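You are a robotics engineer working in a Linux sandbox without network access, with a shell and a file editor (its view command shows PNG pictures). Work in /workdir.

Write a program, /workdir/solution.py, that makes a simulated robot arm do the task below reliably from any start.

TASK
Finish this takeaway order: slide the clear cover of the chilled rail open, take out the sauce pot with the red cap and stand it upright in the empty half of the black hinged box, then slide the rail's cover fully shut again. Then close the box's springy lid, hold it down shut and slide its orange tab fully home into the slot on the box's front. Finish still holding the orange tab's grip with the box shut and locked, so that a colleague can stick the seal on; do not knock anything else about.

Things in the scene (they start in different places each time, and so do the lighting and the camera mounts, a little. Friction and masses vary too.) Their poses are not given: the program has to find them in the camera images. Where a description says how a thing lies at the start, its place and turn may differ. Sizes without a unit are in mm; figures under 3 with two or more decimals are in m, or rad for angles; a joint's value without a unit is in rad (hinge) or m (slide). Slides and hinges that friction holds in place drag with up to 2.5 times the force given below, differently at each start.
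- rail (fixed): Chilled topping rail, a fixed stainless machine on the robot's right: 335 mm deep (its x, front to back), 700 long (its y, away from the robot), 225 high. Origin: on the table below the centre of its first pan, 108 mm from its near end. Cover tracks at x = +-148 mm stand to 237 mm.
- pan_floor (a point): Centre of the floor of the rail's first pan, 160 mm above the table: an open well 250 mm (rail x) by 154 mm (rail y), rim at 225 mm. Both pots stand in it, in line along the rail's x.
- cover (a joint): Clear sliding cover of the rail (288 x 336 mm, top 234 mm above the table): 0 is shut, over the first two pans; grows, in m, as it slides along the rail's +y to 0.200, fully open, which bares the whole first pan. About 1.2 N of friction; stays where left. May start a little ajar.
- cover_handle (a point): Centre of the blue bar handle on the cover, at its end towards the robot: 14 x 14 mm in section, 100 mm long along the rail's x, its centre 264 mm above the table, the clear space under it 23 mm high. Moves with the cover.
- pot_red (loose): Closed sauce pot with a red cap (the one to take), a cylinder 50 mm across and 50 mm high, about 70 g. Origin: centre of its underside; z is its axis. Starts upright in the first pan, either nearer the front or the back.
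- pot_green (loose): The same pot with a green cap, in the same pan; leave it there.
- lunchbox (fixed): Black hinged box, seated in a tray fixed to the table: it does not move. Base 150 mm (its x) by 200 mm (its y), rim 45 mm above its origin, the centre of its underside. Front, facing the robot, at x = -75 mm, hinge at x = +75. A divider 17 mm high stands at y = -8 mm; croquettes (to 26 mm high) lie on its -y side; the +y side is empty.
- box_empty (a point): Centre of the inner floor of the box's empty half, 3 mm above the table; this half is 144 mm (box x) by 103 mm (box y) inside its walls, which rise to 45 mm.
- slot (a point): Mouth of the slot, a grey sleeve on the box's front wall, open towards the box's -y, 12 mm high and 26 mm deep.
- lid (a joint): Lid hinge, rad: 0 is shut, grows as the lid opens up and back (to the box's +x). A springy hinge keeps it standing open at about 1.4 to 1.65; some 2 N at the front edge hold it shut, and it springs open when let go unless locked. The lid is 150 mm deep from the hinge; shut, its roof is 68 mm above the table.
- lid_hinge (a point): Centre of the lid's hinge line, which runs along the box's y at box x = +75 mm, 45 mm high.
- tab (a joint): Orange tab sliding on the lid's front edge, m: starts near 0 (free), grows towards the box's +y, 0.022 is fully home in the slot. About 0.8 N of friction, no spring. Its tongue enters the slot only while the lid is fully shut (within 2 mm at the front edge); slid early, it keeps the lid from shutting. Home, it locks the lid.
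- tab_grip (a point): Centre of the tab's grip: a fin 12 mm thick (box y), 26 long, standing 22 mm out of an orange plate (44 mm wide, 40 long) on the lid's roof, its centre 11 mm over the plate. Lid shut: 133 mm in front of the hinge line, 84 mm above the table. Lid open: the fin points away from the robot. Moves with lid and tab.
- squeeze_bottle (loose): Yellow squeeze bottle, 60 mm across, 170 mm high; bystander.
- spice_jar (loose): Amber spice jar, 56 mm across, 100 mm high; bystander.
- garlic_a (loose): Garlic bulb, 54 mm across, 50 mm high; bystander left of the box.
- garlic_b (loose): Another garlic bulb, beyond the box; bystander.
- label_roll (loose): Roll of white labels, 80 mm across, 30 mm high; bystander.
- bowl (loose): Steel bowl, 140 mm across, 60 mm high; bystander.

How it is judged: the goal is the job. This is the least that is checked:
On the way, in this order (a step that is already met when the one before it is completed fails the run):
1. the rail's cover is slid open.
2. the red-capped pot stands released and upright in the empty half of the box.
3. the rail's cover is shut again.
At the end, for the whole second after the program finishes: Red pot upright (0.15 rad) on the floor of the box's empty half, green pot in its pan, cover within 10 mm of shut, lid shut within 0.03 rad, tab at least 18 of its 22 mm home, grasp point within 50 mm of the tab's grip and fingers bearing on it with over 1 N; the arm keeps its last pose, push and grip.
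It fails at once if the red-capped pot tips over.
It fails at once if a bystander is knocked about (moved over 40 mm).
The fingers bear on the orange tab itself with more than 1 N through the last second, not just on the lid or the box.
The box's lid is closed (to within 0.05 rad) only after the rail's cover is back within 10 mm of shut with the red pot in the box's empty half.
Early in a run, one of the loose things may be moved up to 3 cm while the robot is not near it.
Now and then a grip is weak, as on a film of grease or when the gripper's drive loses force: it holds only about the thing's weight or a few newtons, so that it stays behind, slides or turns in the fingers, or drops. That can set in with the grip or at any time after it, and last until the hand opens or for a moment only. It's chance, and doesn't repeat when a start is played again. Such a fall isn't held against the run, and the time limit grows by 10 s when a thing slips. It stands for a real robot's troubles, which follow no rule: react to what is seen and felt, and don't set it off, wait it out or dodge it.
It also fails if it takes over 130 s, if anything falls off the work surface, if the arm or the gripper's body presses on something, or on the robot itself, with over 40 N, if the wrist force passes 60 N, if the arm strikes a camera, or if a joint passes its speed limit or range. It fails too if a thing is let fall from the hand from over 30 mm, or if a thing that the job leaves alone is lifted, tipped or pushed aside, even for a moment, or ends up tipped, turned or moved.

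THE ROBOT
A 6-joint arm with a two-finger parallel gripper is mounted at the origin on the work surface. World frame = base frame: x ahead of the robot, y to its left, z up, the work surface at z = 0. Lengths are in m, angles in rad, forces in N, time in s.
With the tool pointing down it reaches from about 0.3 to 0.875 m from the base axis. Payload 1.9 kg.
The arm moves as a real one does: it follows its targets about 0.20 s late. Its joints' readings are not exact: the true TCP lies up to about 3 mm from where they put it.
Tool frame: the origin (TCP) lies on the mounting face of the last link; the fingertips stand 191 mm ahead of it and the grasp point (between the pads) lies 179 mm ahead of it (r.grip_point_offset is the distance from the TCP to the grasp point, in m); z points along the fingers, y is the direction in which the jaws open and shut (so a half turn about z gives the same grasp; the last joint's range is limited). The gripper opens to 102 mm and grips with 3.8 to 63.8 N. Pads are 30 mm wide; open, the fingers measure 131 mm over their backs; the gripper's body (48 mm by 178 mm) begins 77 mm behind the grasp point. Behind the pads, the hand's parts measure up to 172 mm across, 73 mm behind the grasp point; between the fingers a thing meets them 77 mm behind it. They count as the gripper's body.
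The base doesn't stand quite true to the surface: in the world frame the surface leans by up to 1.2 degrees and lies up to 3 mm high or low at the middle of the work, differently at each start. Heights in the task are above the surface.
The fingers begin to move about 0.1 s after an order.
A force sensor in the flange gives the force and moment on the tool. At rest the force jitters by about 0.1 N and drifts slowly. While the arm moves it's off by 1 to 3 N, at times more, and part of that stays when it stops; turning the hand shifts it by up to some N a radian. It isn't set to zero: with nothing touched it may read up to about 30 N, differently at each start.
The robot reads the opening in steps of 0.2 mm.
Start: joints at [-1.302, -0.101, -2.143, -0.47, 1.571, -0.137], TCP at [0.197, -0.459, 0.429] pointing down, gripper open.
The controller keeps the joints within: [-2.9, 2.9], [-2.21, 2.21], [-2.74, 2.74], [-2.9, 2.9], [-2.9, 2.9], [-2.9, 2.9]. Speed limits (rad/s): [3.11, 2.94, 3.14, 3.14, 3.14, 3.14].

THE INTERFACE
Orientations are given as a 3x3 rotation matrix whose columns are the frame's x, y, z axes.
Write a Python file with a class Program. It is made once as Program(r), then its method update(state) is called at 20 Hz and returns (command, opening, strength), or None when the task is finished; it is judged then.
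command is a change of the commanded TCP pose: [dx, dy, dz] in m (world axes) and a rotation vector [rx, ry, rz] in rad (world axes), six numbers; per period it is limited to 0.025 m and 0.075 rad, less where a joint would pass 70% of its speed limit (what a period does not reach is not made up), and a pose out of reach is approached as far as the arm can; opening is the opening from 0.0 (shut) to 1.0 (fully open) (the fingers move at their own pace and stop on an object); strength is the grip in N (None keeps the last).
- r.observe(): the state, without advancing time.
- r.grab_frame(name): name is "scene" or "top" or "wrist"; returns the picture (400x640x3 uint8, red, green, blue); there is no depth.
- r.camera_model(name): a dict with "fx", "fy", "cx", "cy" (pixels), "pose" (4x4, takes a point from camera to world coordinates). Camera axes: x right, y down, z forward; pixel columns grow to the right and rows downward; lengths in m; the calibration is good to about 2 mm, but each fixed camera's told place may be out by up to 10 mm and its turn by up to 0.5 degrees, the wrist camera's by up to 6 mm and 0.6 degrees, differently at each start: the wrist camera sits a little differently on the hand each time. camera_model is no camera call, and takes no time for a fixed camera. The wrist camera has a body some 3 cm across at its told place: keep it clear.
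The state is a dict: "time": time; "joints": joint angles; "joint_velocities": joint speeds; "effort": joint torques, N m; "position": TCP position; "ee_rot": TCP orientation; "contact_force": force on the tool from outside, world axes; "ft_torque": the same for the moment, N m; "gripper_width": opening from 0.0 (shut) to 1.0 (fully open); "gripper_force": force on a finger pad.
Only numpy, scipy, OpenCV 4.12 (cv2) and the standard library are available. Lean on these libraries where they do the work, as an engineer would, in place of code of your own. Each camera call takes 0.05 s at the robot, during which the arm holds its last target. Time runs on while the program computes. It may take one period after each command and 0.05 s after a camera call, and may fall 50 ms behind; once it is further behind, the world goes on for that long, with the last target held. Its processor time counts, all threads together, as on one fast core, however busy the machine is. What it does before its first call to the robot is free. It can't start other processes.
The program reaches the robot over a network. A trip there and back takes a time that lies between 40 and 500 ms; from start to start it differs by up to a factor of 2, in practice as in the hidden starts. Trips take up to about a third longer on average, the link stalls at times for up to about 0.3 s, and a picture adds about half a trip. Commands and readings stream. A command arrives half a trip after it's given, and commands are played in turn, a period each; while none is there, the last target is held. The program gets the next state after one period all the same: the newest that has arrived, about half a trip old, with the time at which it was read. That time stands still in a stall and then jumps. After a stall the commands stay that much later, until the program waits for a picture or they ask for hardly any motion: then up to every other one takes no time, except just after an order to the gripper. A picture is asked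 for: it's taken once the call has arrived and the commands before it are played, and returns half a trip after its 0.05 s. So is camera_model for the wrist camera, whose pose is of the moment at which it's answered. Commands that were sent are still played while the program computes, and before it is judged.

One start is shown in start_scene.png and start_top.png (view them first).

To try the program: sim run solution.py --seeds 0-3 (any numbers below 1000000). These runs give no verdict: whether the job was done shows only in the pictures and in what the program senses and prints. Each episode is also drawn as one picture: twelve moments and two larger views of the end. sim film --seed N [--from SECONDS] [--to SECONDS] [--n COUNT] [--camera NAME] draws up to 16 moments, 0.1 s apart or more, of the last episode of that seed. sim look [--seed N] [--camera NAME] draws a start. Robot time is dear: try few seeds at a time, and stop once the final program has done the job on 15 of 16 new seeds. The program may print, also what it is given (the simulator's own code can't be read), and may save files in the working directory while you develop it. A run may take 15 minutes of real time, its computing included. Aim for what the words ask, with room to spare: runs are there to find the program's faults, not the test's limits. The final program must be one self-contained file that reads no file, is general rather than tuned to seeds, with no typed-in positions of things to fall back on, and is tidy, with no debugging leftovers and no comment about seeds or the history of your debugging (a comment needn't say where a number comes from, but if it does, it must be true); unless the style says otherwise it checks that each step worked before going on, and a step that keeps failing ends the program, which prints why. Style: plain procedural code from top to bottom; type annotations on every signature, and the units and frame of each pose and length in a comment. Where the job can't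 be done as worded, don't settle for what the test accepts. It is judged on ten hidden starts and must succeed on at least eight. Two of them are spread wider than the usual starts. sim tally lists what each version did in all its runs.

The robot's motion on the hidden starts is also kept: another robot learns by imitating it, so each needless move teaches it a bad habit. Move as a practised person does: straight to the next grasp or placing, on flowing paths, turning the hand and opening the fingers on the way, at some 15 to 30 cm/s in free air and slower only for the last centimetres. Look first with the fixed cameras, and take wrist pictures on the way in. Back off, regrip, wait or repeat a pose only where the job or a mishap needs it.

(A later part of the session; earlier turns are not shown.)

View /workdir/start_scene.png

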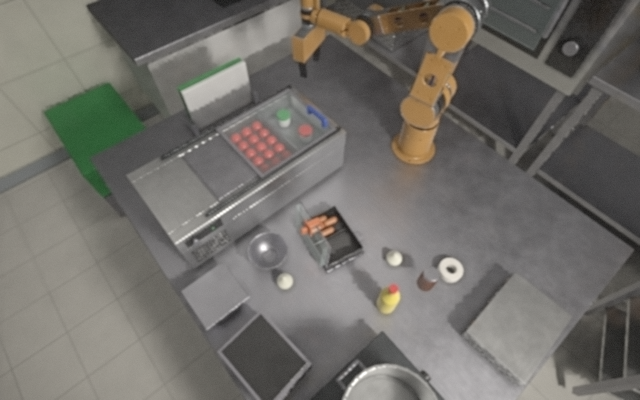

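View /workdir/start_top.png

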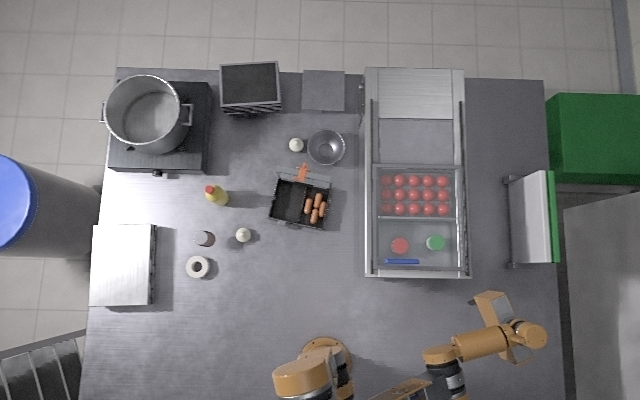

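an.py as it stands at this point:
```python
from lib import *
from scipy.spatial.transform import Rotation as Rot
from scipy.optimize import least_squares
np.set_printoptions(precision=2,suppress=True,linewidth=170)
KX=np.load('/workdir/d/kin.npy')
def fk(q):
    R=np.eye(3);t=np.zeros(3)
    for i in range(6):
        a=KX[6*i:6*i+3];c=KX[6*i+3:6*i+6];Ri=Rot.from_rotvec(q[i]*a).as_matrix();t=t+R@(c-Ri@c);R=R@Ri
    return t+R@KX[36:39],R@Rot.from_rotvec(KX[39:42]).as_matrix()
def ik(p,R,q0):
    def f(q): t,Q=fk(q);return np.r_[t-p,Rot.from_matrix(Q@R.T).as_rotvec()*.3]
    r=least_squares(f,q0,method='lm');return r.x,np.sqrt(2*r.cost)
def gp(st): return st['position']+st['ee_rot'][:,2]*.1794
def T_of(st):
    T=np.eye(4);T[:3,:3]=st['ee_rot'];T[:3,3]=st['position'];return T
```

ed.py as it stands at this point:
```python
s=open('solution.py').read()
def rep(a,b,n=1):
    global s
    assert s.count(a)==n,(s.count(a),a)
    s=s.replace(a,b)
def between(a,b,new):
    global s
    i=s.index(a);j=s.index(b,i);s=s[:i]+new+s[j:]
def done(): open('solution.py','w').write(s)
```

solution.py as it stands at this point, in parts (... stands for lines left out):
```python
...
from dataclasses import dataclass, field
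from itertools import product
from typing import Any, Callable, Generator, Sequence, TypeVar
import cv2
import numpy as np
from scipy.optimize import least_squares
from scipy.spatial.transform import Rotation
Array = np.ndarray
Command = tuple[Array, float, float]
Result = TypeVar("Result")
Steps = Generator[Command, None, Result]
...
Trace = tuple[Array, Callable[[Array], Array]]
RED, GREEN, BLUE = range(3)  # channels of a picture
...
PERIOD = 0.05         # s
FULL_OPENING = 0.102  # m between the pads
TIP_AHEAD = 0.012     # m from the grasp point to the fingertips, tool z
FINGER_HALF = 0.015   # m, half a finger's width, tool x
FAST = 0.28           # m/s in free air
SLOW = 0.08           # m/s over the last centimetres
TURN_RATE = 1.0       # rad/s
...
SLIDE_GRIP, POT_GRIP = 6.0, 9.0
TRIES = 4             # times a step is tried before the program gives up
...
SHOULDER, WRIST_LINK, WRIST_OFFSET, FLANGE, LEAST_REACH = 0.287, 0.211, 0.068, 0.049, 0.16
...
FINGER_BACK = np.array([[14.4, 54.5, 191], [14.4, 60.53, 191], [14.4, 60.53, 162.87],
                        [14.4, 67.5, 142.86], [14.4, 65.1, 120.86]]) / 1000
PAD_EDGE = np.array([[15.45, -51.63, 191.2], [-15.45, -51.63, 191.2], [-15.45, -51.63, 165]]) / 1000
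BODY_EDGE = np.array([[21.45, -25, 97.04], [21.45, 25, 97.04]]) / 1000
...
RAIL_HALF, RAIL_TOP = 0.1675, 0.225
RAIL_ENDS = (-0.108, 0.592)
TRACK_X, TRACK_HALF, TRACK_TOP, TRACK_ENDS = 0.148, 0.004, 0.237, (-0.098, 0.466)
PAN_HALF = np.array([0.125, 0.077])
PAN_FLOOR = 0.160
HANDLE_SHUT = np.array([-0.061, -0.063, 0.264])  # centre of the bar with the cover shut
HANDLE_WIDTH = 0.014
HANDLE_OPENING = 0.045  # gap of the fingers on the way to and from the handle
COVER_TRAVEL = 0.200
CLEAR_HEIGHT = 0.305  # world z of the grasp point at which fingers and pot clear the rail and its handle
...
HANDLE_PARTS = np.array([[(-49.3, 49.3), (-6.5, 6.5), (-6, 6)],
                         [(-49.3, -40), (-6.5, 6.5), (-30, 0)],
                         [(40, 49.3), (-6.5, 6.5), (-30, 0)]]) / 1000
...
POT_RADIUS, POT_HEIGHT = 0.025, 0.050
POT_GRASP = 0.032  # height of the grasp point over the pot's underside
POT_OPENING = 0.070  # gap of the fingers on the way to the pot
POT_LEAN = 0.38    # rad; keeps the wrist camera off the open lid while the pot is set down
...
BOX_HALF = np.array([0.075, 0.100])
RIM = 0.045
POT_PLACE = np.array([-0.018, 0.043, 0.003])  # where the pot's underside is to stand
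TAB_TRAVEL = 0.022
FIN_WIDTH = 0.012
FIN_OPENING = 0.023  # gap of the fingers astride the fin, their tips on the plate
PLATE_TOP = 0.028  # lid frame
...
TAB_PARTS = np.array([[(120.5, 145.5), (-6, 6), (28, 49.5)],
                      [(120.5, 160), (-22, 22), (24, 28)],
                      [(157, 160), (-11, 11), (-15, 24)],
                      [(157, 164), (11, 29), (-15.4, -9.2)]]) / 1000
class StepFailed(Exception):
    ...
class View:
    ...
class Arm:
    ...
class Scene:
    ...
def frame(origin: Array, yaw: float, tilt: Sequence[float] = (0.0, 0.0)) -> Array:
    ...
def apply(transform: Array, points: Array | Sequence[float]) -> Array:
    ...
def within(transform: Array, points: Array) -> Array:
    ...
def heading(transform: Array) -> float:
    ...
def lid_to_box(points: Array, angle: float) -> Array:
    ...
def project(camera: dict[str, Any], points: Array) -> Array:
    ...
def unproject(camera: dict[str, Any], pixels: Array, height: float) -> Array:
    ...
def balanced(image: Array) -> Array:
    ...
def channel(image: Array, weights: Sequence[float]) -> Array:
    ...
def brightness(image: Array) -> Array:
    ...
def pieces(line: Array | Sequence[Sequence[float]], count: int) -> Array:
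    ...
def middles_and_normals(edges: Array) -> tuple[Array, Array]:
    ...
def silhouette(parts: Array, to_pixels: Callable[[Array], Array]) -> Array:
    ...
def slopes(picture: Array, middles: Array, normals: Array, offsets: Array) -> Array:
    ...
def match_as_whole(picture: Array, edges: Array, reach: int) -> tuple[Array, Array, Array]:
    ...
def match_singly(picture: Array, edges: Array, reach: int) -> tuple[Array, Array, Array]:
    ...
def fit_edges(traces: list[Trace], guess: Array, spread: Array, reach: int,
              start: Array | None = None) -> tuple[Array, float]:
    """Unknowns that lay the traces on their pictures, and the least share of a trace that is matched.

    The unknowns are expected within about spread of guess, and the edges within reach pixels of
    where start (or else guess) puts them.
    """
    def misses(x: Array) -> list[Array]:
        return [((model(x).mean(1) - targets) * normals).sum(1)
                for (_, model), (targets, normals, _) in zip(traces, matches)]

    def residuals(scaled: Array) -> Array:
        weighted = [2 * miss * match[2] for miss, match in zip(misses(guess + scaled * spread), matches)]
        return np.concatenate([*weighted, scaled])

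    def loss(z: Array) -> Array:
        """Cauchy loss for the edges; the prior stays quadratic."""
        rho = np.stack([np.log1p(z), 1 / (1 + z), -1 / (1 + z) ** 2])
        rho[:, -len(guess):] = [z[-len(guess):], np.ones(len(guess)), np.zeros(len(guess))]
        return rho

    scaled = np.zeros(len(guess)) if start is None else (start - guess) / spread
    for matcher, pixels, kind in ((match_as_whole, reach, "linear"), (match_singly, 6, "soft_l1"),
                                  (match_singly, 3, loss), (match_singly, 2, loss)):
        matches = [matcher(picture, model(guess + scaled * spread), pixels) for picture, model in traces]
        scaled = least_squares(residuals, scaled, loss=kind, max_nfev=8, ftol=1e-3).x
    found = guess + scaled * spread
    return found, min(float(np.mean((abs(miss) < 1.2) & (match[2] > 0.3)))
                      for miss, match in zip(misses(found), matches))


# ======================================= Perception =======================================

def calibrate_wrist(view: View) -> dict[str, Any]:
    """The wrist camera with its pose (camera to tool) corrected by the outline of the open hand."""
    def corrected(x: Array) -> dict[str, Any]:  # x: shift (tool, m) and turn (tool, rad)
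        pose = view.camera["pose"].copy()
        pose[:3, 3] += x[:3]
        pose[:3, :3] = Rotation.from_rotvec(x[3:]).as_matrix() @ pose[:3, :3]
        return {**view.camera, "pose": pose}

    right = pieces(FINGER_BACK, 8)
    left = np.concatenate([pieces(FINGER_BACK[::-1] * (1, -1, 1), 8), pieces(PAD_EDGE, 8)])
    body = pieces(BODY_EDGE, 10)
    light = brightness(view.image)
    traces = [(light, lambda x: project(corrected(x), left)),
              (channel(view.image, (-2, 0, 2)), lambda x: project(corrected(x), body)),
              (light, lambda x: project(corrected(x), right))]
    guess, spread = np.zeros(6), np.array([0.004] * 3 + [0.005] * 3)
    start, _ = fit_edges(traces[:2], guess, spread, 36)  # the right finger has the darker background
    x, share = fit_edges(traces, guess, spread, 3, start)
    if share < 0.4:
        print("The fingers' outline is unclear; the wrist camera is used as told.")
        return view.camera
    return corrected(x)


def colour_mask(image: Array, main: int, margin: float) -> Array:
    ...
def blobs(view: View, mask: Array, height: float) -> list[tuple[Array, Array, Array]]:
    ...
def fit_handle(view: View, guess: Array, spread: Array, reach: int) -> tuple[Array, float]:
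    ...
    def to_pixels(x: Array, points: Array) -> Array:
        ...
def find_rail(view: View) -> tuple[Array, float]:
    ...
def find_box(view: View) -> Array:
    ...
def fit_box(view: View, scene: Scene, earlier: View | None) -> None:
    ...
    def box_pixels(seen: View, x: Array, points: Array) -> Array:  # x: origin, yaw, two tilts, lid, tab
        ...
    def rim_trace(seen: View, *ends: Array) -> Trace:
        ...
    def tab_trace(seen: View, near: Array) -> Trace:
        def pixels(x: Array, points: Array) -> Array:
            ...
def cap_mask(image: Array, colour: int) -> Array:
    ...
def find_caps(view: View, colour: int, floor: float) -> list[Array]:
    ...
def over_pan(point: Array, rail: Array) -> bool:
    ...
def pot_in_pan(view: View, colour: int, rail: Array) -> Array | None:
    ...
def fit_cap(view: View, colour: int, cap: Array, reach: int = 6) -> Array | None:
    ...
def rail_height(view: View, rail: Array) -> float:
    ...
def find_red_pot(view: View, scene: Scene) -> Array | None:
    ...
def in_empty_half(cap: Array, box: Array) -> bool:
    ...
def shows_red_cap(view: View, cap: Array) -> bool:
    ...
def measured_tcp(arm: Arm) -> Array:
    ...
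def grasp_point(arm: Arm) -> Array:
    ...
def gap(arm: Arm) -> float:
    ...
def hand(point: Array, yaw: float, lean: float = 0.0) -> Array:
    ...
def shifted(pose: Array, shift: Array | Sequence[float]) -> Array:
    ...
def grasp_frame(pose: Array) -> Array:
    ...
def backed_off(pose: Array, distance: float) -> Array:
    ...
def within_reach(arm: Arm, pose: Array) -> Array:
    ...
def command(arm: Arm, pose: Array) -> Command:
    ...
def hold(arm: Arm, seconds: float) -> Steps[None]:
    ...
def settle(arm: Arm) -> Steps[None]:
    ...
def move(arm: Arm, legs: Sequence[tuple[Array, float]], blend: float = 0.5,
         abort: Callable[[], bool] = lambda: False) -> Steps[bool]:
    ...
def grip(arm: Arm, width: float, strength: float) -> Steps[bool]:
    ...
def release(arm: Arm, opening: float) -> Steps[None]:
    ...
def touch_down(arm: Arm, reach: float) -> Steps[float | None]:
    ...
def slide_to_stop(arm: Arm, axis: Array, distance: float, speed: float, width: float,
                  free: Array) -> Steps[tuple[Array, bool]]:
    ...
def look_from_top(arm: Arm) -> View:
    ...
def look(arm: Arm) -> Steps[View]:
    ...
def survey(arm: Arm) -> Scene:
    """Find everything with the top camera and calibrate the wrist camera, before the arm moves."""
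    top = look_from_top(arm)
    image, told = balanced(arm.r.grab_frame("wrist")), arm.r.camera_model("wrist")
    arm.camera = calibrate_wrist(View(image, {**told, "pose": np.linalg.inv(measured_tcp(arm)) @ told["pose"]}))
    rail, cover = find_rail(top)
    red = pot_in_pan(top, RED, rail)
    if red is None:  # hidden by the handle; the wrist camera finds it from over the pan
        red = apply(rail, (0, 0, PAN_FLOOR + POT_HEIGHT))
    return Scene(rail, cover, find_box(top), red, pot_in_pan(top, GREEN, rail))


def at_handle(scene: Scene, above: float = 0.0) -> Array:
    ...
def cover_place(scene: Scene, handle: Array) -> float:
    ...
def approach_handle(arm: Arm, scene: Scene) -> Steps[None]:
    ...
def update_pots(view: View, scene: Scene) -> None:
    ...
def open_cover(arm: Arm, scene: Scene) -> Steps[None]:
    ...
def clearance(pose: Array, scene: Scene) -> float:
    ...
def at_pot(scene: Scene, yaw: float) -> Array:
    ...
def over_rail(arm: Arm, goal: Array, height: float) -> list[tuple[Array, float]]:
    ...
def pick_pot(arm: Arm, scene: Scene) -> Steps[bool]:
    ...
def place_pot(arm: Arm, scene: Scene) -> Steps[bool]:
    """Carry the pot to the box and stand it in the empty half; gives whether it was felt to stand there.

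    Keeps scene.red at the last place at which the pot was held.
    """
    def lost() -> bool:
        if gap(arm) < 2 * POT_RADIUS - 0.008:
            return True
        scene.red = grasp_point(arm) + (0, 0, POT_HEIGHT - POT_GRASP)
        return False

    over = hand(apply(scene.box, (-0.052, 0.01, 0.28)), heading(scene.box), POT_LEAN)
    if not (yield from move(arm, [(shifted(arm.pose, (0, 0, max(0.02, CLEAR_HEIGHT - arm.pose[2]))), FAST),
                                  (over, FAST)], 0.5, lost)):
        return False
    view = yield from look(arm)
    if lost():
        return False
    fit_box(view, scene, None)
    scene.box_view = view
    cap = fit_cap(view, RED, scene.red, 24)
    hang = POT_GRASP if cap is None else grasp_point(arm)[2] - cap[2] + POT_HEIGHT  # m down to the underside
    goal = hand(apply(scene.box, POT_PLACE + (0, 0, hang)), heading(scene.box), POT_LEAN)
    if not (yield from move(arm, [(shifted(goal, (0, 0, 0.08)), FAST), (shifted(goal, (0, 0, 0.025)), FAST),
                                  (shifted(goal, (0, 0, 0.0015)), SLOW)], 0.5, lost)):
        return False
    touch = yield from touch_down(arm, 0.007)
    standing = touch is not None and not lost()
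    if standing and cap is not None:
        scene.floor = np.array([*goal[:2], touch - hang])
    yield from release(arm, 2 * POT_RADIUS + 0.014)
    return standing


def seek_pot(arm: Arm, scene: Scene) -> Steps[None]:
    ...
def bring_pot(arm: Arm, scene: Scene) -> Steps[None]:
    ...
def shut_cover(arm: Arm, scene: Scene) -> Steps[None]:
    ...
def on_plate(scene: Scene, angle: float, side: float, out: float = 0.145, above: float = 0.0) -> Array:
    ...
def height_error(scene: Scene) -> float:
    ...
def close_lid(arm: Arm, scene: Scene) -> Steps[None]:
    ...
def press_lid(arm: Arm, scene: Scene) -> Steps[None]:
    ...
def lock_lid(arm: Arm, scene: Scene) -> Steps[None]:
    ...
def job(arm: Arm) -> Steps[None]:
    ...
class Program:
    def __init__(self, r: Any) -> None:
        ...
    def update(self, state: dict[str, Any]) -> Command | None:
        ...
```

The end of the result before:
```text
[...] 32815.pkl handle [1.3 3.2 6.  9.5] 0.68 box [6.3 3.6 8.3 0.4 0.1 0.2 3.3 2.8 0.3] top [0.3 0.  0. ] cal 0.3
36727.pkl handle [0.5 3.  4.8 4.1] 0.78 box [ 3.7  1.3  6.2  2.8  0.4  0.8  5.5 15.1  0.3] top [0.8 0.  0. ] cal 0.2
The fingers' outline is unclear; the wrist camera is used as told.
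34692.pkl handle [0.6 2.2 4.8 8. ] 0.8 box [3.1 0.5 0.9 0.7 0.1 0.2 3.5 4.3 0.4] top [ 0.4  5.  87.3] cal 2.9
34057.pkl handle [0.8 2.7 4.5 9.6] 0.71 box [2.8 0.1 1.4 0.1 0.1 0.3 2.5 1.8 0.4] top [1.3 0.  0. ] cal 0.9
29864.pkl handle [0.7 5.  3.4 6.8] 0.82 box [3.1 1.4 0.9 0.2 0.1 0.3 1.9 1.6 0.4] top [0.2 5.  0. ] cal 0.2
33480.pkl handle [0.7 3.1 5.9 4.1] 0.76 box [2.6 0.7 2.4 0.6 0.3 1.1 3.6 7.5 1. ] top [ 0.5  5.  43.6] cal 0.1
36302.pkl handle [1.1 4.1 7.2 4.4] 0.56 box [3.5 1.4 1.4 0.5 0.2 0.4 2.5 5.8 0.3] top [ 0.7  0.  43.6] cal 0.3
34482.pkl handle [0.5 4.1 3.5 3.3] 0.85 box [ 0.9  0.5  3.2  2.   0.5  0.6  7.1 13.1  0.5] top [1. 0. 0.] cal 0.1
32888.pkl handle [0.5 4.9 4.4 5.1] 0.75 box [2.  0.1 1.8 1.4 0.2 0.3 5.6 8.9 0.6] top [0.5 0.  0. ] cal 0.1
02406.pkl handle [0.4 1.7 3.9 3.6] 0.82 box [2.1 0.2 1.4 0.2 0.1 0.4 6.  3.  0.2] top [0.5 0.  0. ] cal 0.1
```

```bash
cd /workdir; cat > t7.py <<'E'
from an import *
import solution as S
from solution import *
rng=np.random.default_rng(0)
M0=np.linalg.inv(T_of(P[0]['st']))@P[0]['wrist'][1]['pose'];cam=dict(P[0]['wrist'][1],pose=M0)
src=open('solution.py').read().replace("    return found, min(","    global SH;SH=[round(float(np.mean((abs(miss) < 1.2) & (match[2] > 0.3))),2) for miss, match in zip(misses(found), matches)]\n    return found, min(")
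G={'__name__':'solution'};exec(src,G)
for i,o in enumerate(P):
    c0=G['calibrate_wrist'](View(balanced(o['wrist'][0]),cam))['pose'];s0=G['SH'];w=[]
    for k in range(30):
        g=rng.uniform(.55,1.35)*rng.uniform(.93,1.07,3);im=np.clip(o['wrist'][0]*g+rng.normal(0,2,(400,640,3)),0,255).astype(np.uint8)
        c=G['calibrate_wrist'](View(balanced(im),cam))['pose'];e=abs(c-c0)[:3,3].max()*1e3;w.append(min(G['SH']))
        if e>.6: print('  ',g,e,G['SH'])
    print(i,s0,min(w))
E
OMP_NUM_THREADS=1 python3 t7.py
```

```text
0 [1.0, 1.0, 1.0] 0.7
1 [1.0, 1.0, 1.0] 0.9
2 [0.98, 1.0, 1.0] 0.9
3 [1.0, 1.0, 1.0] 0.9
4 [1.0, 1.0, 1.0] 0.6
5 [1.0, 1.0, 1.0] 0.8
6 [1.0, 1.0, 1.0] 0.7
7 [1.0, 1.0, 1.0] 0.5
   [1.03 1.02 1.1 ] 0.7506346643757246 [0.98, 0.5, 1.0]
   [0.59 0.58 0.55] 0.7192395187893206 [0.98, 0.8, 1.0]
8 [0.98, 1.0, 1.0] 0.4
9 [1.0, 1.0, 1.0] 0.7
   [0.69 0.67 0.68] 0.8222211813808077 [1.0, 0.6, 1.0]
   [0.99 1.02 1.08] 1.0510902707962024 [1.0, 0.6, 1.0]
10 [1.0, 1.0, 1.0] 0.5
11 [1.0, 1.0, 1.0] 0.9
```

```bash
cd /workdir; python3 - <<'E'
from ed import *
rep("(-2, 0, 2)","(-1, 0, 1.5)")
rep("pieces(BODY_EDGE, 10)","pieces(BODY_EDGE, 16)")
rep("touch_down(arm, 0.007)","touch_down(arm, 0.010)")
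done()
E
OMP_NUM_THREADS=1 python3 t7.py; sed -n '/^# =* Motion/,$p' solution.py
```

```text
0 [1.0, 1.0, 1.0] 1.0
1 [1.0, 1.0, 1.0] 0.98
2 [0.98, 1.0, 1.0] 0.98
3 [1.0, 1.0, 1.0] 1.0
4 [1.0, 1.0, 1.0] 1.0
5 [1.0, 1.0, 1.0] 1.0
6 [1.0, 1.0, 1.0] 1.0
7 [1.0, 1.0, 1.0] 1.0
8 [0.98, 1.0, 1.0] 0.98
9 [1.0, 1.0, 1.0] 1.0
10 [1.0, 1.0, 1.0] 1.0
11 [1.0, 1.0, 1.0] 1.0
# ========================================= Motion =========================================

def measured_tcp(arm: Arm) -> Array:
    """Tool to world, 4x4, from the newest reading."""
    tcp = np.eye(4)
    tcp[:3, :3], tcp[:3, 3] = arm.state["ee_rot"], arm.state["position"]
    return tcp


def grasp_point(arm: Arm) -> Array:
    """The grasp point (world, m) from the newest reading."""
    return apply(measured_tcp(arm), (0, 0, arm.r.grip_point_offset))


def gap(arm: Arm) -> float:
    """The measured distance between the pads (m)."""
    return arm.state["gripper_width"] * FULL_OPENING


def hand(point: Array, yaw: float, lean: float = 0.0) -> Array:
    """The hand pose with its grasp point at point (world, m)."""
    return np.array([*point, yaw, lean])


def shifted(pose: Array, shift: Array | Sequence[float]) -> Array:
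    """A hand pose moved by shift (world, m)."""
    return pose + (*shift, 0, 0)


def grasp_frame(pose: Array) -> Array:
    """4x4 frame (to world) with the tool's axes at the grasp point of a hand pose."""
    result = np.eye(4)
    result[:3, :3] = Rotation.from_euler("ZYX", [pose[3], -pose[4], np.pi]).as_matrix()
    result[:3, 3] = pose[:3]
    return result


def backed_off(pose: Array, distance: float) -> Array:
    """A hand pose drawn back along its fingers by distance (m)."""
    return shifted(pose, -distance * grasp_frame(pose)[:3, 2])


def within_reach(arm: Arm, pose: Array) -> Array:
    """A hand pose, pushed away from the base if the elbow would have to fold too far for it."""
    x, y, z = backed_off(pose, arm.r.grip_point_offset + FLANGE)[:3]
    azimuth = np.arctan2(y, x)
    pitch = np.arctan(np.tan(pose[4]) * np.cos(pose[3] - azimuth))
    out = np.sqrt(x * x + y * y - WRIST_OFFSET ** 2) - WRIST_LINK * np.cos(pitch)
    up = z - WRIST_LINK * np.sin(pitch) - SHOULDER
    push = max(0.0, np.sqrt(max(0.0, LEAST_REACH ** 2 - up ** 2)) - out)
    return shifted(pose, (push * np.cos(azimuth), push * np.sin(azimuth), 0))


def command(arm: Arm, pose: Array) -> Command:
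    """The order that takes the commanded hand pose to pose in one period."""
    tcp = grasp_frame(backed_off(pose, arm.r.grip_point_offset))
    change = np.concatenate([tcp[:3, 3] - arm.tcp[:3, 3],
                             Rotation.from_matrix(tcp[:3, :3] @ arm.tcp[:3, :3].T).as_rotvec()])
    arm.pose, arm.tcp = pose, tcp
    return change, arm.opening / FULL_OPENING, arm.strength


def hold(arm: Arm, seconds: float) -> Steps[None]:
    for _ in range(round(seconds / PERIOD)):
        yield command(arm, arm.pose)


def settle(arm: Arm) -> Steps[None]:
    """Hold until the readings show the arm at rest; under load it rests a little short of its command."""
    for tick in range(40):
        short = np.linalg.norm(grasp_point(arm) - arm.pose[:3])
        played = short < 0.002 or (tick * PERIOD > 0.8 and short < 0.008)
        if played and abs(arm.state["joint_velocities"]).max() < 0.01:
            return
        yield command(arm, arm.pose)


def move(arm: Arm, legs: Sequence[tuple[Array, float]], blend: float = 0.5,
         abort: Callable[[], bool] = lambda: False) -> Steps[bool]:
    """Flow through hand poses, each leg at its speed (m/s), rounding corners over blend seconds.

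    Brakes and gives False as soon as abort() holds.
    """
    poses = np.array([arm.pose, *(pose for pose, _ in legs)])
    changes = np.diff(poses, axis=0)
    durations = np.maximum(np.linalg.norm(changes[:, :3], axis=1) / [speed for _, speed in legs],
                           np.linalg.norm(changes[:, 3:], axis=1) / TURN_RATE)
    times = np.concatenate([[0], np.cumsum(durations + 1e-6)])
    window = np.hanning(round(blend / PERIOD) + 2)[1:-1]
    window /= window.sum()
    ticks = PERIOD * np.arange(2 - len(window), times[-1] / PERIOD + len(window))
    straight = np.stack([np.interp(ticks, times, values) for values in poses.T], 1)
    reachable = np.array([within_reach(arm, pose) for pose in straight])
    path = np.stack([np.convolve(values, window, "valid") for values in reachable.T], 1)
    for pose in path:
        stride = pose - arm.pose
        yield command(arm, pose)
        if abort():
            for share in (0.75, 0.5, 0.25):
                yield command(arm, arm.pose + share * stride)
            return False
    return True


def grip(arm: Arm, width: float, strength: float) -> Steps[bool]:
    """Close the fingers with a strength (N); gives whether they come to hold a thing of that width (m)."""
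    arm.opening, arm.strength = 0.0, strength
    for _ in range(36):
        yield command(arm, arm.pose)
        if gap(arm) < width - 0.005:
            return False
        if gap(arm) < width + 0.010 and arm.state["gripper_force"] > 0.7 * strength:
            return True
    return False


def release(arm: Arm, opening: float) -> Steps[None]:
    """Open the fingers to a gap (m) and give them the time to let go."""
    arm.opening = opening
    yield from hold(arm, 0.2)


def touch_down(arm: Arm, reach: float) -> Steps[float | None]:
    """Carry a descent on, by up to reach (m), until it is stopped; gives the height of the touch (world z, m).

    The command never runs more than a short lead ahead of the readings, so that their delay cannot
    build up a large force. The hand is left resting lightly at the height of the touch.
    """
    lead, speed = 0.0022, 0.007  # m, m/s
    start, free = arm.pose[2], arm.state["contact_force"][2]
    for _ in range(160):
        height, force = grasp_point(arm)[2], arm.state["contact_force"][2]
        if height > start + 0.006:
            free += 0.5 * (force - free)
        if force - free > 5.0:
            touch = height + 0.0004
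            yield command(arm, shifted(arm.pose, (0, 0, touch - arm.pose[2])))
            return touch
        if height < start - reach:
            break
        drop = np.clip(arm.pose[2] - (height - lead), 0, speed * PERIOD)
        yield command(arm, shifted(arm.pose, (0, 0, -drop)))
    return None


def slide_to_stop(arm: Arm, axis: Array, distance: float, speed: float, width: float,
                  free: Array) -> Steps[tuple[Array, bool]]:
    """Slide what is gripped along the jaws' axis (world) to a stop expected at distance (m).

    width (m) is that of the thing, and free (world, N) the force read before it was gripped.
    Gives where the thing is then (world, m), and whether a stop is felt.
    """
    goal = shifted(arm.pose, (distance + 0.005) * axis)
    yield from move(arm, [(shifted(goal, -min(0.015, distance) * axis), speed), (goal, 0.04)], 0.4,
                    lambda: gap(arm) > width + 0.016)
    for pushes_left in (2, 1, 0):
        yield from settle(arm)
        given = (gap(arm) - width) / 2  # m by which the jaws have been forced open on each side
        felt = ((free - arm.state["contact_force"]) @ axis > 1.3 * arm.strength
                or (given > 0.0004 and arm.state["gripper_force"] > 0.8 * arm.strength))
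        if felt or given > 0.002 or not pushes_left:
            break
        yield from move(arm, [(shifted(arm.pose, 0.004 * axis), 0.04)], 0.2)
    return grasp_point(arm) - given * axis, felt


def look_from_top(arm: Arm) -> View:
    return View(balanced(arm.r.grab_frame("top")), arm.r.camera_model("top"))


def look(arm: Arm) -> Steps[View]:
    """Let the arm catch up with its commands and take a wrist picture."""
    yield from hold(arm, 0.25)
    image = balanced(arm.r.grab_frame("wrist"))
    arm.state = arm.r.observe()
    return View(image, {**arm.camera, "pose": measured_tcp(arm) @ arm.camera["pose"]})


# ========================================== Steps =========================================

def survey(arm: Arm) -> Scene:
    """Find everything with the top camera and calibrate the wrist camera, before the arm moves."""
    top = look_from_top(arm)
    image, told = balanced(arm.r.grab_frame("wrist")), arm.r.camera_model("wrist")
    arm.camera = calibrate_wrist(View(image, {**told, "pose": np.linalg.inv(measured_tcp(arm)) @ told["pose"]}))
    rail, cover = find_rail(top)
    red = pot_in_pan(top, RED, rail)
    if red is None:  # hidden by the handle; the wrist camera finds it from over the pan
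        red = apply(rail, (0, 0, PAN_FLOOR + POT_HEIGHT))
    return Scene(rail, cover, find_box(top), red, pot_in_pan(top, GREEN, rail))


def at_handle(scene: Scene, above: float = 0.0) -> Array:
    """The hand pose that grips the handle where the cover now is, or that pose raised by above (m)."""
    return hand(apply(scene.rail, HANDLE_SHUT + (0, scene.cover, above - 0.003)), heading(scene.rail))


def cover_place(scene: Scene, handle: Array) -> float:
    """How far the cover is open (m) with its handle at a point (world, m)."""
    return float(within(scene.rail, handle)[1] - HANDLE_SHUT[1])


def approach_handle(arm: Arm, scene: Scene) -> Steps[None]:
    """Rise over the rail, refine its frame from the handle on the way in, and lower the fingers round it."""
    arm.opening = HANDLE_OPENING
    over = at_handle(scene, 0.08)
    yield from move(arm, [(shifted(arm.pose, (0, 0, 0.05)), FAST), (over, FAST)])
    view = yield from look(arm)
    x, share = fit_handle(view, np.array([*over[:2], rail_height(view, scene.rail) + HANDLE_SHUT[2], over[3]]),
                          np.array([0.012, 0.012, 1e-4, 0.01]), 48)
    if share < 0.35:
        raise StepFailed("the cover's handle does not fit the wrist picture")
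    rough = scene.rail
    scene.rail = frame(apply(frame(x[:3], x[3]), -HANDLE_SHUT - (0, scene.cover, 0)), x[3])
    scene.red, scene.green = (None if cap is None else apply(scene.rail, within(rough, cap))
                              for cap in (scene.red, scene.green))
    update_pots(view, scene)
    yield from move(arm, [(at_handle(scene, 0.02), FAST), (at_handle(scene), SLOW)], 0.4)


def update_pots(view: View, scene: Scene) -> None:
    """Note where the pots stand in the pan, as far as a wrist picture shows them."""
    red, green = (pot_in_pan(view, colour, scene.rail) for colour in (RED, GREEN))
    scene.red = scene.red if red is None else red
    scene.green = scene.green if green is None else green


def open_cover(arm: Arm, scene: Scene) -> Steps[None]:
    """With the fingers round the handle, slide the cover open and let go."""
    axis, goal = scene.rail[:3, 1], COVER_TRAVEL - 0.003
    for _ in range(TRIES):
        if (yield from grip(arm, HANDLE_WIDTH, SLIDE_GRIP)):
            yield from move(arm, [(shifted(arm.pose, (goal - scene.cover) * axis), 0.22)], 0.5,
                            lambda: gap(arm) > HANDLE_WIDTH + 0.016)
            yield from settle(arm)
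            if gap(arm) < HANDLE_WIDTH - 0.005:
                raise StepFailed("the handle came out of the fingers")
            scene.cover = cover_place(scene, grasp_point(arm) - (gap(arm) - HANDLE_WIDTH) / 2 * axis)
        yield from release(arm, max(HANDLE_OPENING, gap(arm)))
        if scene.cover > goal - 0.008:
            return
        yield from move(arm, [(at_handle(scene), SLOW)], 0.3)
    raise StepFailed("the cover does not slide open")


def clearance(pose: Array, scene: Scene) -> float:
    """Least distance (m) to the rail, green pot, box and lid as the open hand comes in to a pose."""
    half = POT_OPENING / 2
    parts = [((-0.015, 0.015), (half, half + 0.010), (-0.016, TIP_AHEAD)),  # about the grasp point, tool axes
             ((-0.015, 0.015), (half, half + 0.017), (-0.073, -0.036)),
             ((-0.024, 0.024), (0, 0.089), (-0.170, -0.073)),
             ((0.060, 0.095), (0, 0.035), (-0.180, -0.145))]
    points = np.concatenate([list(product(*(np.linspace(*limits, 3) for limits in part))) for part in parts])
    points = np.concatenate([points, points * (1, -1, 1)])
    points = np.concatenate([apply(grasp_frame(backed_off(pose, back)), points) for back in (0, 0.03, 0.08, 0.13)])
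    (pan_x, pan_y), (box_x, box_y), (near, far) = PAN_HALF, BOX_HALF, RAIL_ENDS
    handle = HANDLE_SHUT + (0, scene.cover, 0)
    cuboids = [(scene.rail, (-RAIL_HALF, near, 0), (-pan_x, far, TRACK_TOP)),
               (scene.rail, (pan_x, near, 0), (RAIL_HALF, far, TRACK_TOP)),
               (scene.rail, (-pan_x, near, 0), (pan_x, -pan_y, RAIL_TOP)),
               (scene.rail, (-pan_x, pan_y, 0), (pan_x, far, RAIL_TOP)),
               (scene.rail, handle - (0.05, 0.007, 0.03), handle + (0.05, 0.007, 0.007)),
               (scene.box, (-box_x - 0.02, -box_y, 0), (box_x, box_y, RIM)),
               (scene.box, (0.028, -box_y, 0), (0.135, box_y, 0.21))]
    if scene.green is not None:
        cuboids += [(frame(scene.green, pose[3]), (-POT_RADIUS, -POT_RADIUS, -POT_HEIGHT), (POT_RADIUS, POT_RADIUS, 0))]
    distances = []
    for place, low, high in cuboids:
        local = within(place, points)
        outside = np.maximum(low - local, local - high)
        distances += [np.linalg.norm(np.maximum(outside, 0), axis=1) + np.minimum(outside.max(1), 0)]
    return float(np.min(distances))


def at_pot(scene: Scene, yaw: float) -> Array:
    """The hand pose that grasps the red pot with room to spare, turned little from yaw (rad)."""
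    point = scene.red - (0, 0, POT_HEIGHT - POT_GRASP)
    yaws = [yaw, *(heading(scene.rail) + np.radians(np.arange(0, 121, 15)))]
    return max((hand(point, candidate, POT_LEAN) for candidate in yaws),
               key=lambda pose: min(clearance(pose, scene), 0.010) - 0.001 * abs(pose[3] - yaw))


def over_rail(arm: Arm, goal: Array, height: float) -> list[tuple[Array, float]]:
    """Legs that rise to a height (world z, m), cross to over a goal pose and come down to it."""
    start, end = (shifted(pose, (0, 0, max(0, height - pose[2]))) for pose in (arm.pose, goal))
    return [(start, FAST), (end, FAST), (goal, FAST)]


def pick_pot(arm: Arm, scene: Scene) -> Steps[bool]:
    """Grasp the red pot, looking for it on the way in; gives whether it is held."""
    arm.opening = max(arm.opening, HANDLE_OPENING)
    yield from move(arm, over_rail(arm, backed_off(at_pot(scene, arm.pose[3]), 0.13), CLEAR_HEIGHT))
    arm.opening = POT_OPENING
    view = yield from look(arm)
    update_pots(view, scene)
    cap = find_red_pot(view, scene)
    if cap is None:
        return False
    scene.red = cap
    goal = at_pot(scene, arm.pose[3])
    if clearance(goal, scene) < 0:
        raise StepFailed("there is no room for the fingers round the red pot")
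    yield from move(arm, [(backed_off(goal, 0.07), FAST), (backed_off(goal, 0.025), FAST), (goal, SLOW)], 0.4)
    for _ in range(2):
        if (yield from grip(arm, 2 * POT_RADIUS, POT_GRIP)):
            return True
        yield from release(arm, POT_OPENING)
        yield from hold(arm, 0.5)
    return False


def place_pot(arm: Arm, scene: Scene) -> Steps[bool]:
    """Carry the pot to the box and stand it in the empty half; gives whether it was felt to stand there.

    Keeps scene.red at the last place at which the pot was held.
    """
    def lost() -> bool:
        if gap(arm) < 2 * POT_RADIUS - 0.008:
            return True
        scene.red = grasp_point(arm) + (0, 0, POT_HEIGHT - POT_GRASP)
        return False

    over = hand(apply(scene.box, (-0.052, 0.01, 0.28)), heading(scene.box), POT_LEAN)
    if not (yield from move(arm, [(shifted(arm.pose, (0, 0, max(0.02, CLEAR_HEIGHT - arm.pose[2]))), FAST),
                                  (over, FAST)], 0.5, lost)):
        return False
    view = yield from look(arm)
    if lost():
        return False
    fit_box(view, scene, None)
    scene.box_view = view
    cap = fit_cap(view, RED, scene.red, 24)
    hang = POT_GRASP if cap is None else grasp_point(arm)[2] - cap[2] + POT_HEIGHT  # m down to the underside
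    goal = hand(apply(scene.box, POT_PLACE + (0, 0, hang)), heading(scene.box), POT_LEAN)
    if not (yield from move(arm, [(shifted(goal, (0, 0, 0.08)), FAST), (shifted(goal, (0, 0, 0.025)), FAST),
                                  (shifted(goal, (0, 0, 0.0015)), SLOW)], 0.5, lost)):
        return False
    touch = yield from touch_down(arm, 0.010)
    standing = touch is not None and not lost()
    if standing and cap is not None:
        scene.floor = np.array([*goal[:2], touch - hang])
    yield from release(arm, 2 * POT_RADIUS + 0.014)
    return standing


def seek_pot(arm: Arm, scene: Scene) -> Steps[None]:
    """After a mishap, look for the red pot from over the place where it was last known to be."""
    arm.opening = FULL_OPENING if arm.pose[2] > 0.1 else 2 * POT_RADIUS + 0.014
    point = np.array([*scene.red[:2], CLEAR_HEIGHT + 0.02])
    yield from move(arm, over_rail(arm, hand(point, arm.pose[3], 0.1), CLEAR_HEIGHT))
    cap = find_red_pot((yield from look(arm)), scene)
    if cap is None:
        cap = find_red_pot(look_from_top(arm), scene)
    if cap is None:
        raise StepFailed("the red pot is not to be seen standing upright")
    scene.red = cap


def bring_pot(arm: Arm, scene: Scene) -> Steps[None]:
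    """Get the red pot to stand released in the box's empty half."""
    for _ in range(TRIES):
        held = yield from pick_pot(arm, scene)
        if held and (yield from place_pot(arm, scene)):
            return
        print("The red pot was not felt to reach the box; looking for it.")
        if held and over_pan(scene.red, scene.rail):
            scene.red[2] = scene.rail[2, 3] + PAN_FLOOR + POT_HEIGHT
            continue
        yield from seek_pot(arm, scene)
        if in_empty_half(scene.red, scene.box):
            return
    raise StepFailed("the red pot keeps slipping")


def shut_cover(arm: Arm, scene: Scene) -> Steps[None]:
    """Return to the handle, slide the cover against its stop and let go."""
    axis = -scene.rail[:3, 1]
    # Straight up off the pot, then slanting towards the rail while still in front of the lid.
    legs = [(shifted(arm.pose, (0, 0, 0.07)), FAST),
            (shifted(arm.pose, (0, 0, 0.26 - arm.pose[2]) - 0.06 * scene.box[:3, 1]), FAST)] if arm.pose[2] < 0.1 else []
    yield from move(arm, [*legs, (at_handle(scene, 0.055), FAST), (at_handle(scene, 0.02), FAST),
                          (at_handle(scene), SLOW)])
    for _ in range(TRIES):
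        free, felt = arm.state["contact_force"], False
        if (yield from grip(arm, HANDLE_WIDTH, SLIDE_GRIP)):
            handle, felt = yield from slide_to_stop(arm, axis, scene.cover, 0.22, HANDLE_WIDTH, free)
            scene.cover = cover_place(scene, handle)
        yield from release(arm, max(HANDLE_OPENING, gap(arm)))
        if felt and scene.cover < 0.008:
            return
        yield from move(arm, [(at_handle(scene), SLOW)], 0.3)
    raise StepFailed("the cover does not slide shut")


def on_plate(scene: Scene, angle: float, side: float, out: float = 0.145, above: float = 0.0) -> Array:
    """The upright hand pose whose fingertips' front edge is on the tab's plate with the lid at angle (rad).

    That edge is at out, side and above the plate's top (lid frame, m).
    """
    edge = lid_to_box(np.array([out, side, PLATE_TOP + above]), angle)
    return hand(apply(scene.box, edge + (FINGER_HALF, 0, TIP_AHEAD)), heading(scene.box))


def height_error(scene: Scene) -> float:
    """How much higher (m) the box may stand than the pictures say, by where the pot touched its floor."""
    if scene.floor is None:
        return 0.004
    return float(np.clip(within(scene.box, scene.floor)[2] - POT_PLACE[2], -0.001, 0.006))


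def close_lid(arm: Arm, scene: Scene) -> Steps[None]:
    """Put the fingers astride the tab's fin and push the lid down by the tab's plate until it is shut."""
    over = hand(apply(scene.box, (0.03, 0, 0.275)), heading(scene.box))
    yield from move(arm, [(shifted(arm.pose, (0, 0, CLEAR_HEIGHT - arm.pose[2])), FAST), (over, FAST)])
    view = yield from look(arm)
    fit_box(view, scene, scene.box_view)
    if not shows_red_cap(view, scene.red):
        raise StepFailed("the red pot is no longer standing in the box")
    arm.opening = FIN_OPENING
    legs = [(on_plate(scene, scene.lid, scene.tab, 0.185, 0.010), FAST),
            (on_plate(scene, scene.lid, scene.tab, above=0.008), 0.15)]
    # The path bears to the free end of the tab's travel, so that the fingertips cannot drag it out early.
    angles, sides = np.linspace((scene.lid - 0.1, scene.tab), (0.15, scene.tab - 0.002), 14).T
    legs += [(on_plate(scene, angle, side), 0.2) for angle, side in zip(angles, sides)]
    yield from move(arm, [*legs, (on_plate(scene, 0, sides[-1], above=height_error(scene) + 0.0025), SLOW)], 0.4)
    yield from press_lid(arm, scene)


def press_lid(arm: Arm, scene: Scene) -> Steps[None]:
    """Press the lid down to its stop, and check that this is where a shut lid should be."""
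    highest = on_plate(scene, 0, 0, above=height_error(scene) + 0.006)[2]
    for _ in range(2):
        touch = yield from touch_down(arm, 0.016)
        if touch is None:
            break
        if touch < highest:
            return
        print("The lid stops short; pushing the tab's tongue off the top of the slot.")
        side = scene.tab - 0.008 - within(scene.box, arm.pose[:3])[1]
        yield from move(arm, [(shifted(arm.pose, side * scene.box[:3, 1] + (0, 0, 0.002)), 0.04)], 0.3)
        yield from settle(arm)
    raise StepFailed("the lid does not come down shut")


def lock_lid(arm: Arm, scene: Scene) -> Steps[None]:
    """Holding the lid down, grip the fin and slide the tab home; keep hold of it."""
    axis = scene.box[:3, 1]
    for _ in range(TRIES):
        free = arm.state["contact_force"]
        if (yield from grip(arm, FIN_WIDTH, SLIDE_GRIP)):
            distance = TAB_TRAVEL - within(scene.box, arm.pose[:3])[1]
            fin, felt = yield from slide_to_stop(arm, axis, max(distance, 0), 0.05, FIN_WIDTH, free)
            scene.tab = float(within(scene.box, fin)[1])
            if felt and scene.tab > TAB_TRAVEL - 0.003:
                # Centre the hand on the fin, so that both pads hold it.
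                yield from move(arm, [(shifted(arm.pose, ((fin - arm.pose[:3]) @ axis) * axis), 0.04)], 0.2)
                yield from hold(arm, 0.7)
                if gap(arm) > FIN_WIDTH - 0.003 and arm.state["gripper_force"] > 0.4 * SLIDE_GRIP:
                    return
        print("The tab was not felt to be home and held; trying again.")
        yield from release(arm, FIN_OPENING)
        side = scene.tab - 0.003 - within(scene.box, arm.pose[:3])[1]
        yield from move(arm, [(shifted(arm.pose, side * axis + (0, 0, 0.001)), 0.04)], 0.3)
        yield from settle(arm)
        yield from press_lid(arm, scene)
    raise StepFailed("the tab does not slide home")


def job(arm: Arm) -> Steps[None]:
    try:
        scene = survey(arm)
        yield from approach_handle(arm, scene)
        yield from open_cover(arm, scene)
        yield from bring_pot(arm, scene)
        yield from shut_cover(arm, scene)
        yield from close_lid(arm, scene)
        yield from lock_lid(arm, scene)
        print("Done: the box is shut and locked, and the tab is held.")
    except StepFailed as reason:
        print(f"Stopped: {reason}.")


class Program:
    def __init__(self, r: Any) -> None:
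        self.arm = Arm(r, r.observe())
        self.arm.tcp = measured_tcp(self.arm)
        self.arm.pose = hand(grasp_point(self.arm), heading(self.arm.tcp))
        self.steps = job(self.arm)

    def update(self, state: dict[str, Any]) -> Command | None:
        self.arm.state = state
        return next(self.steps, None)
```

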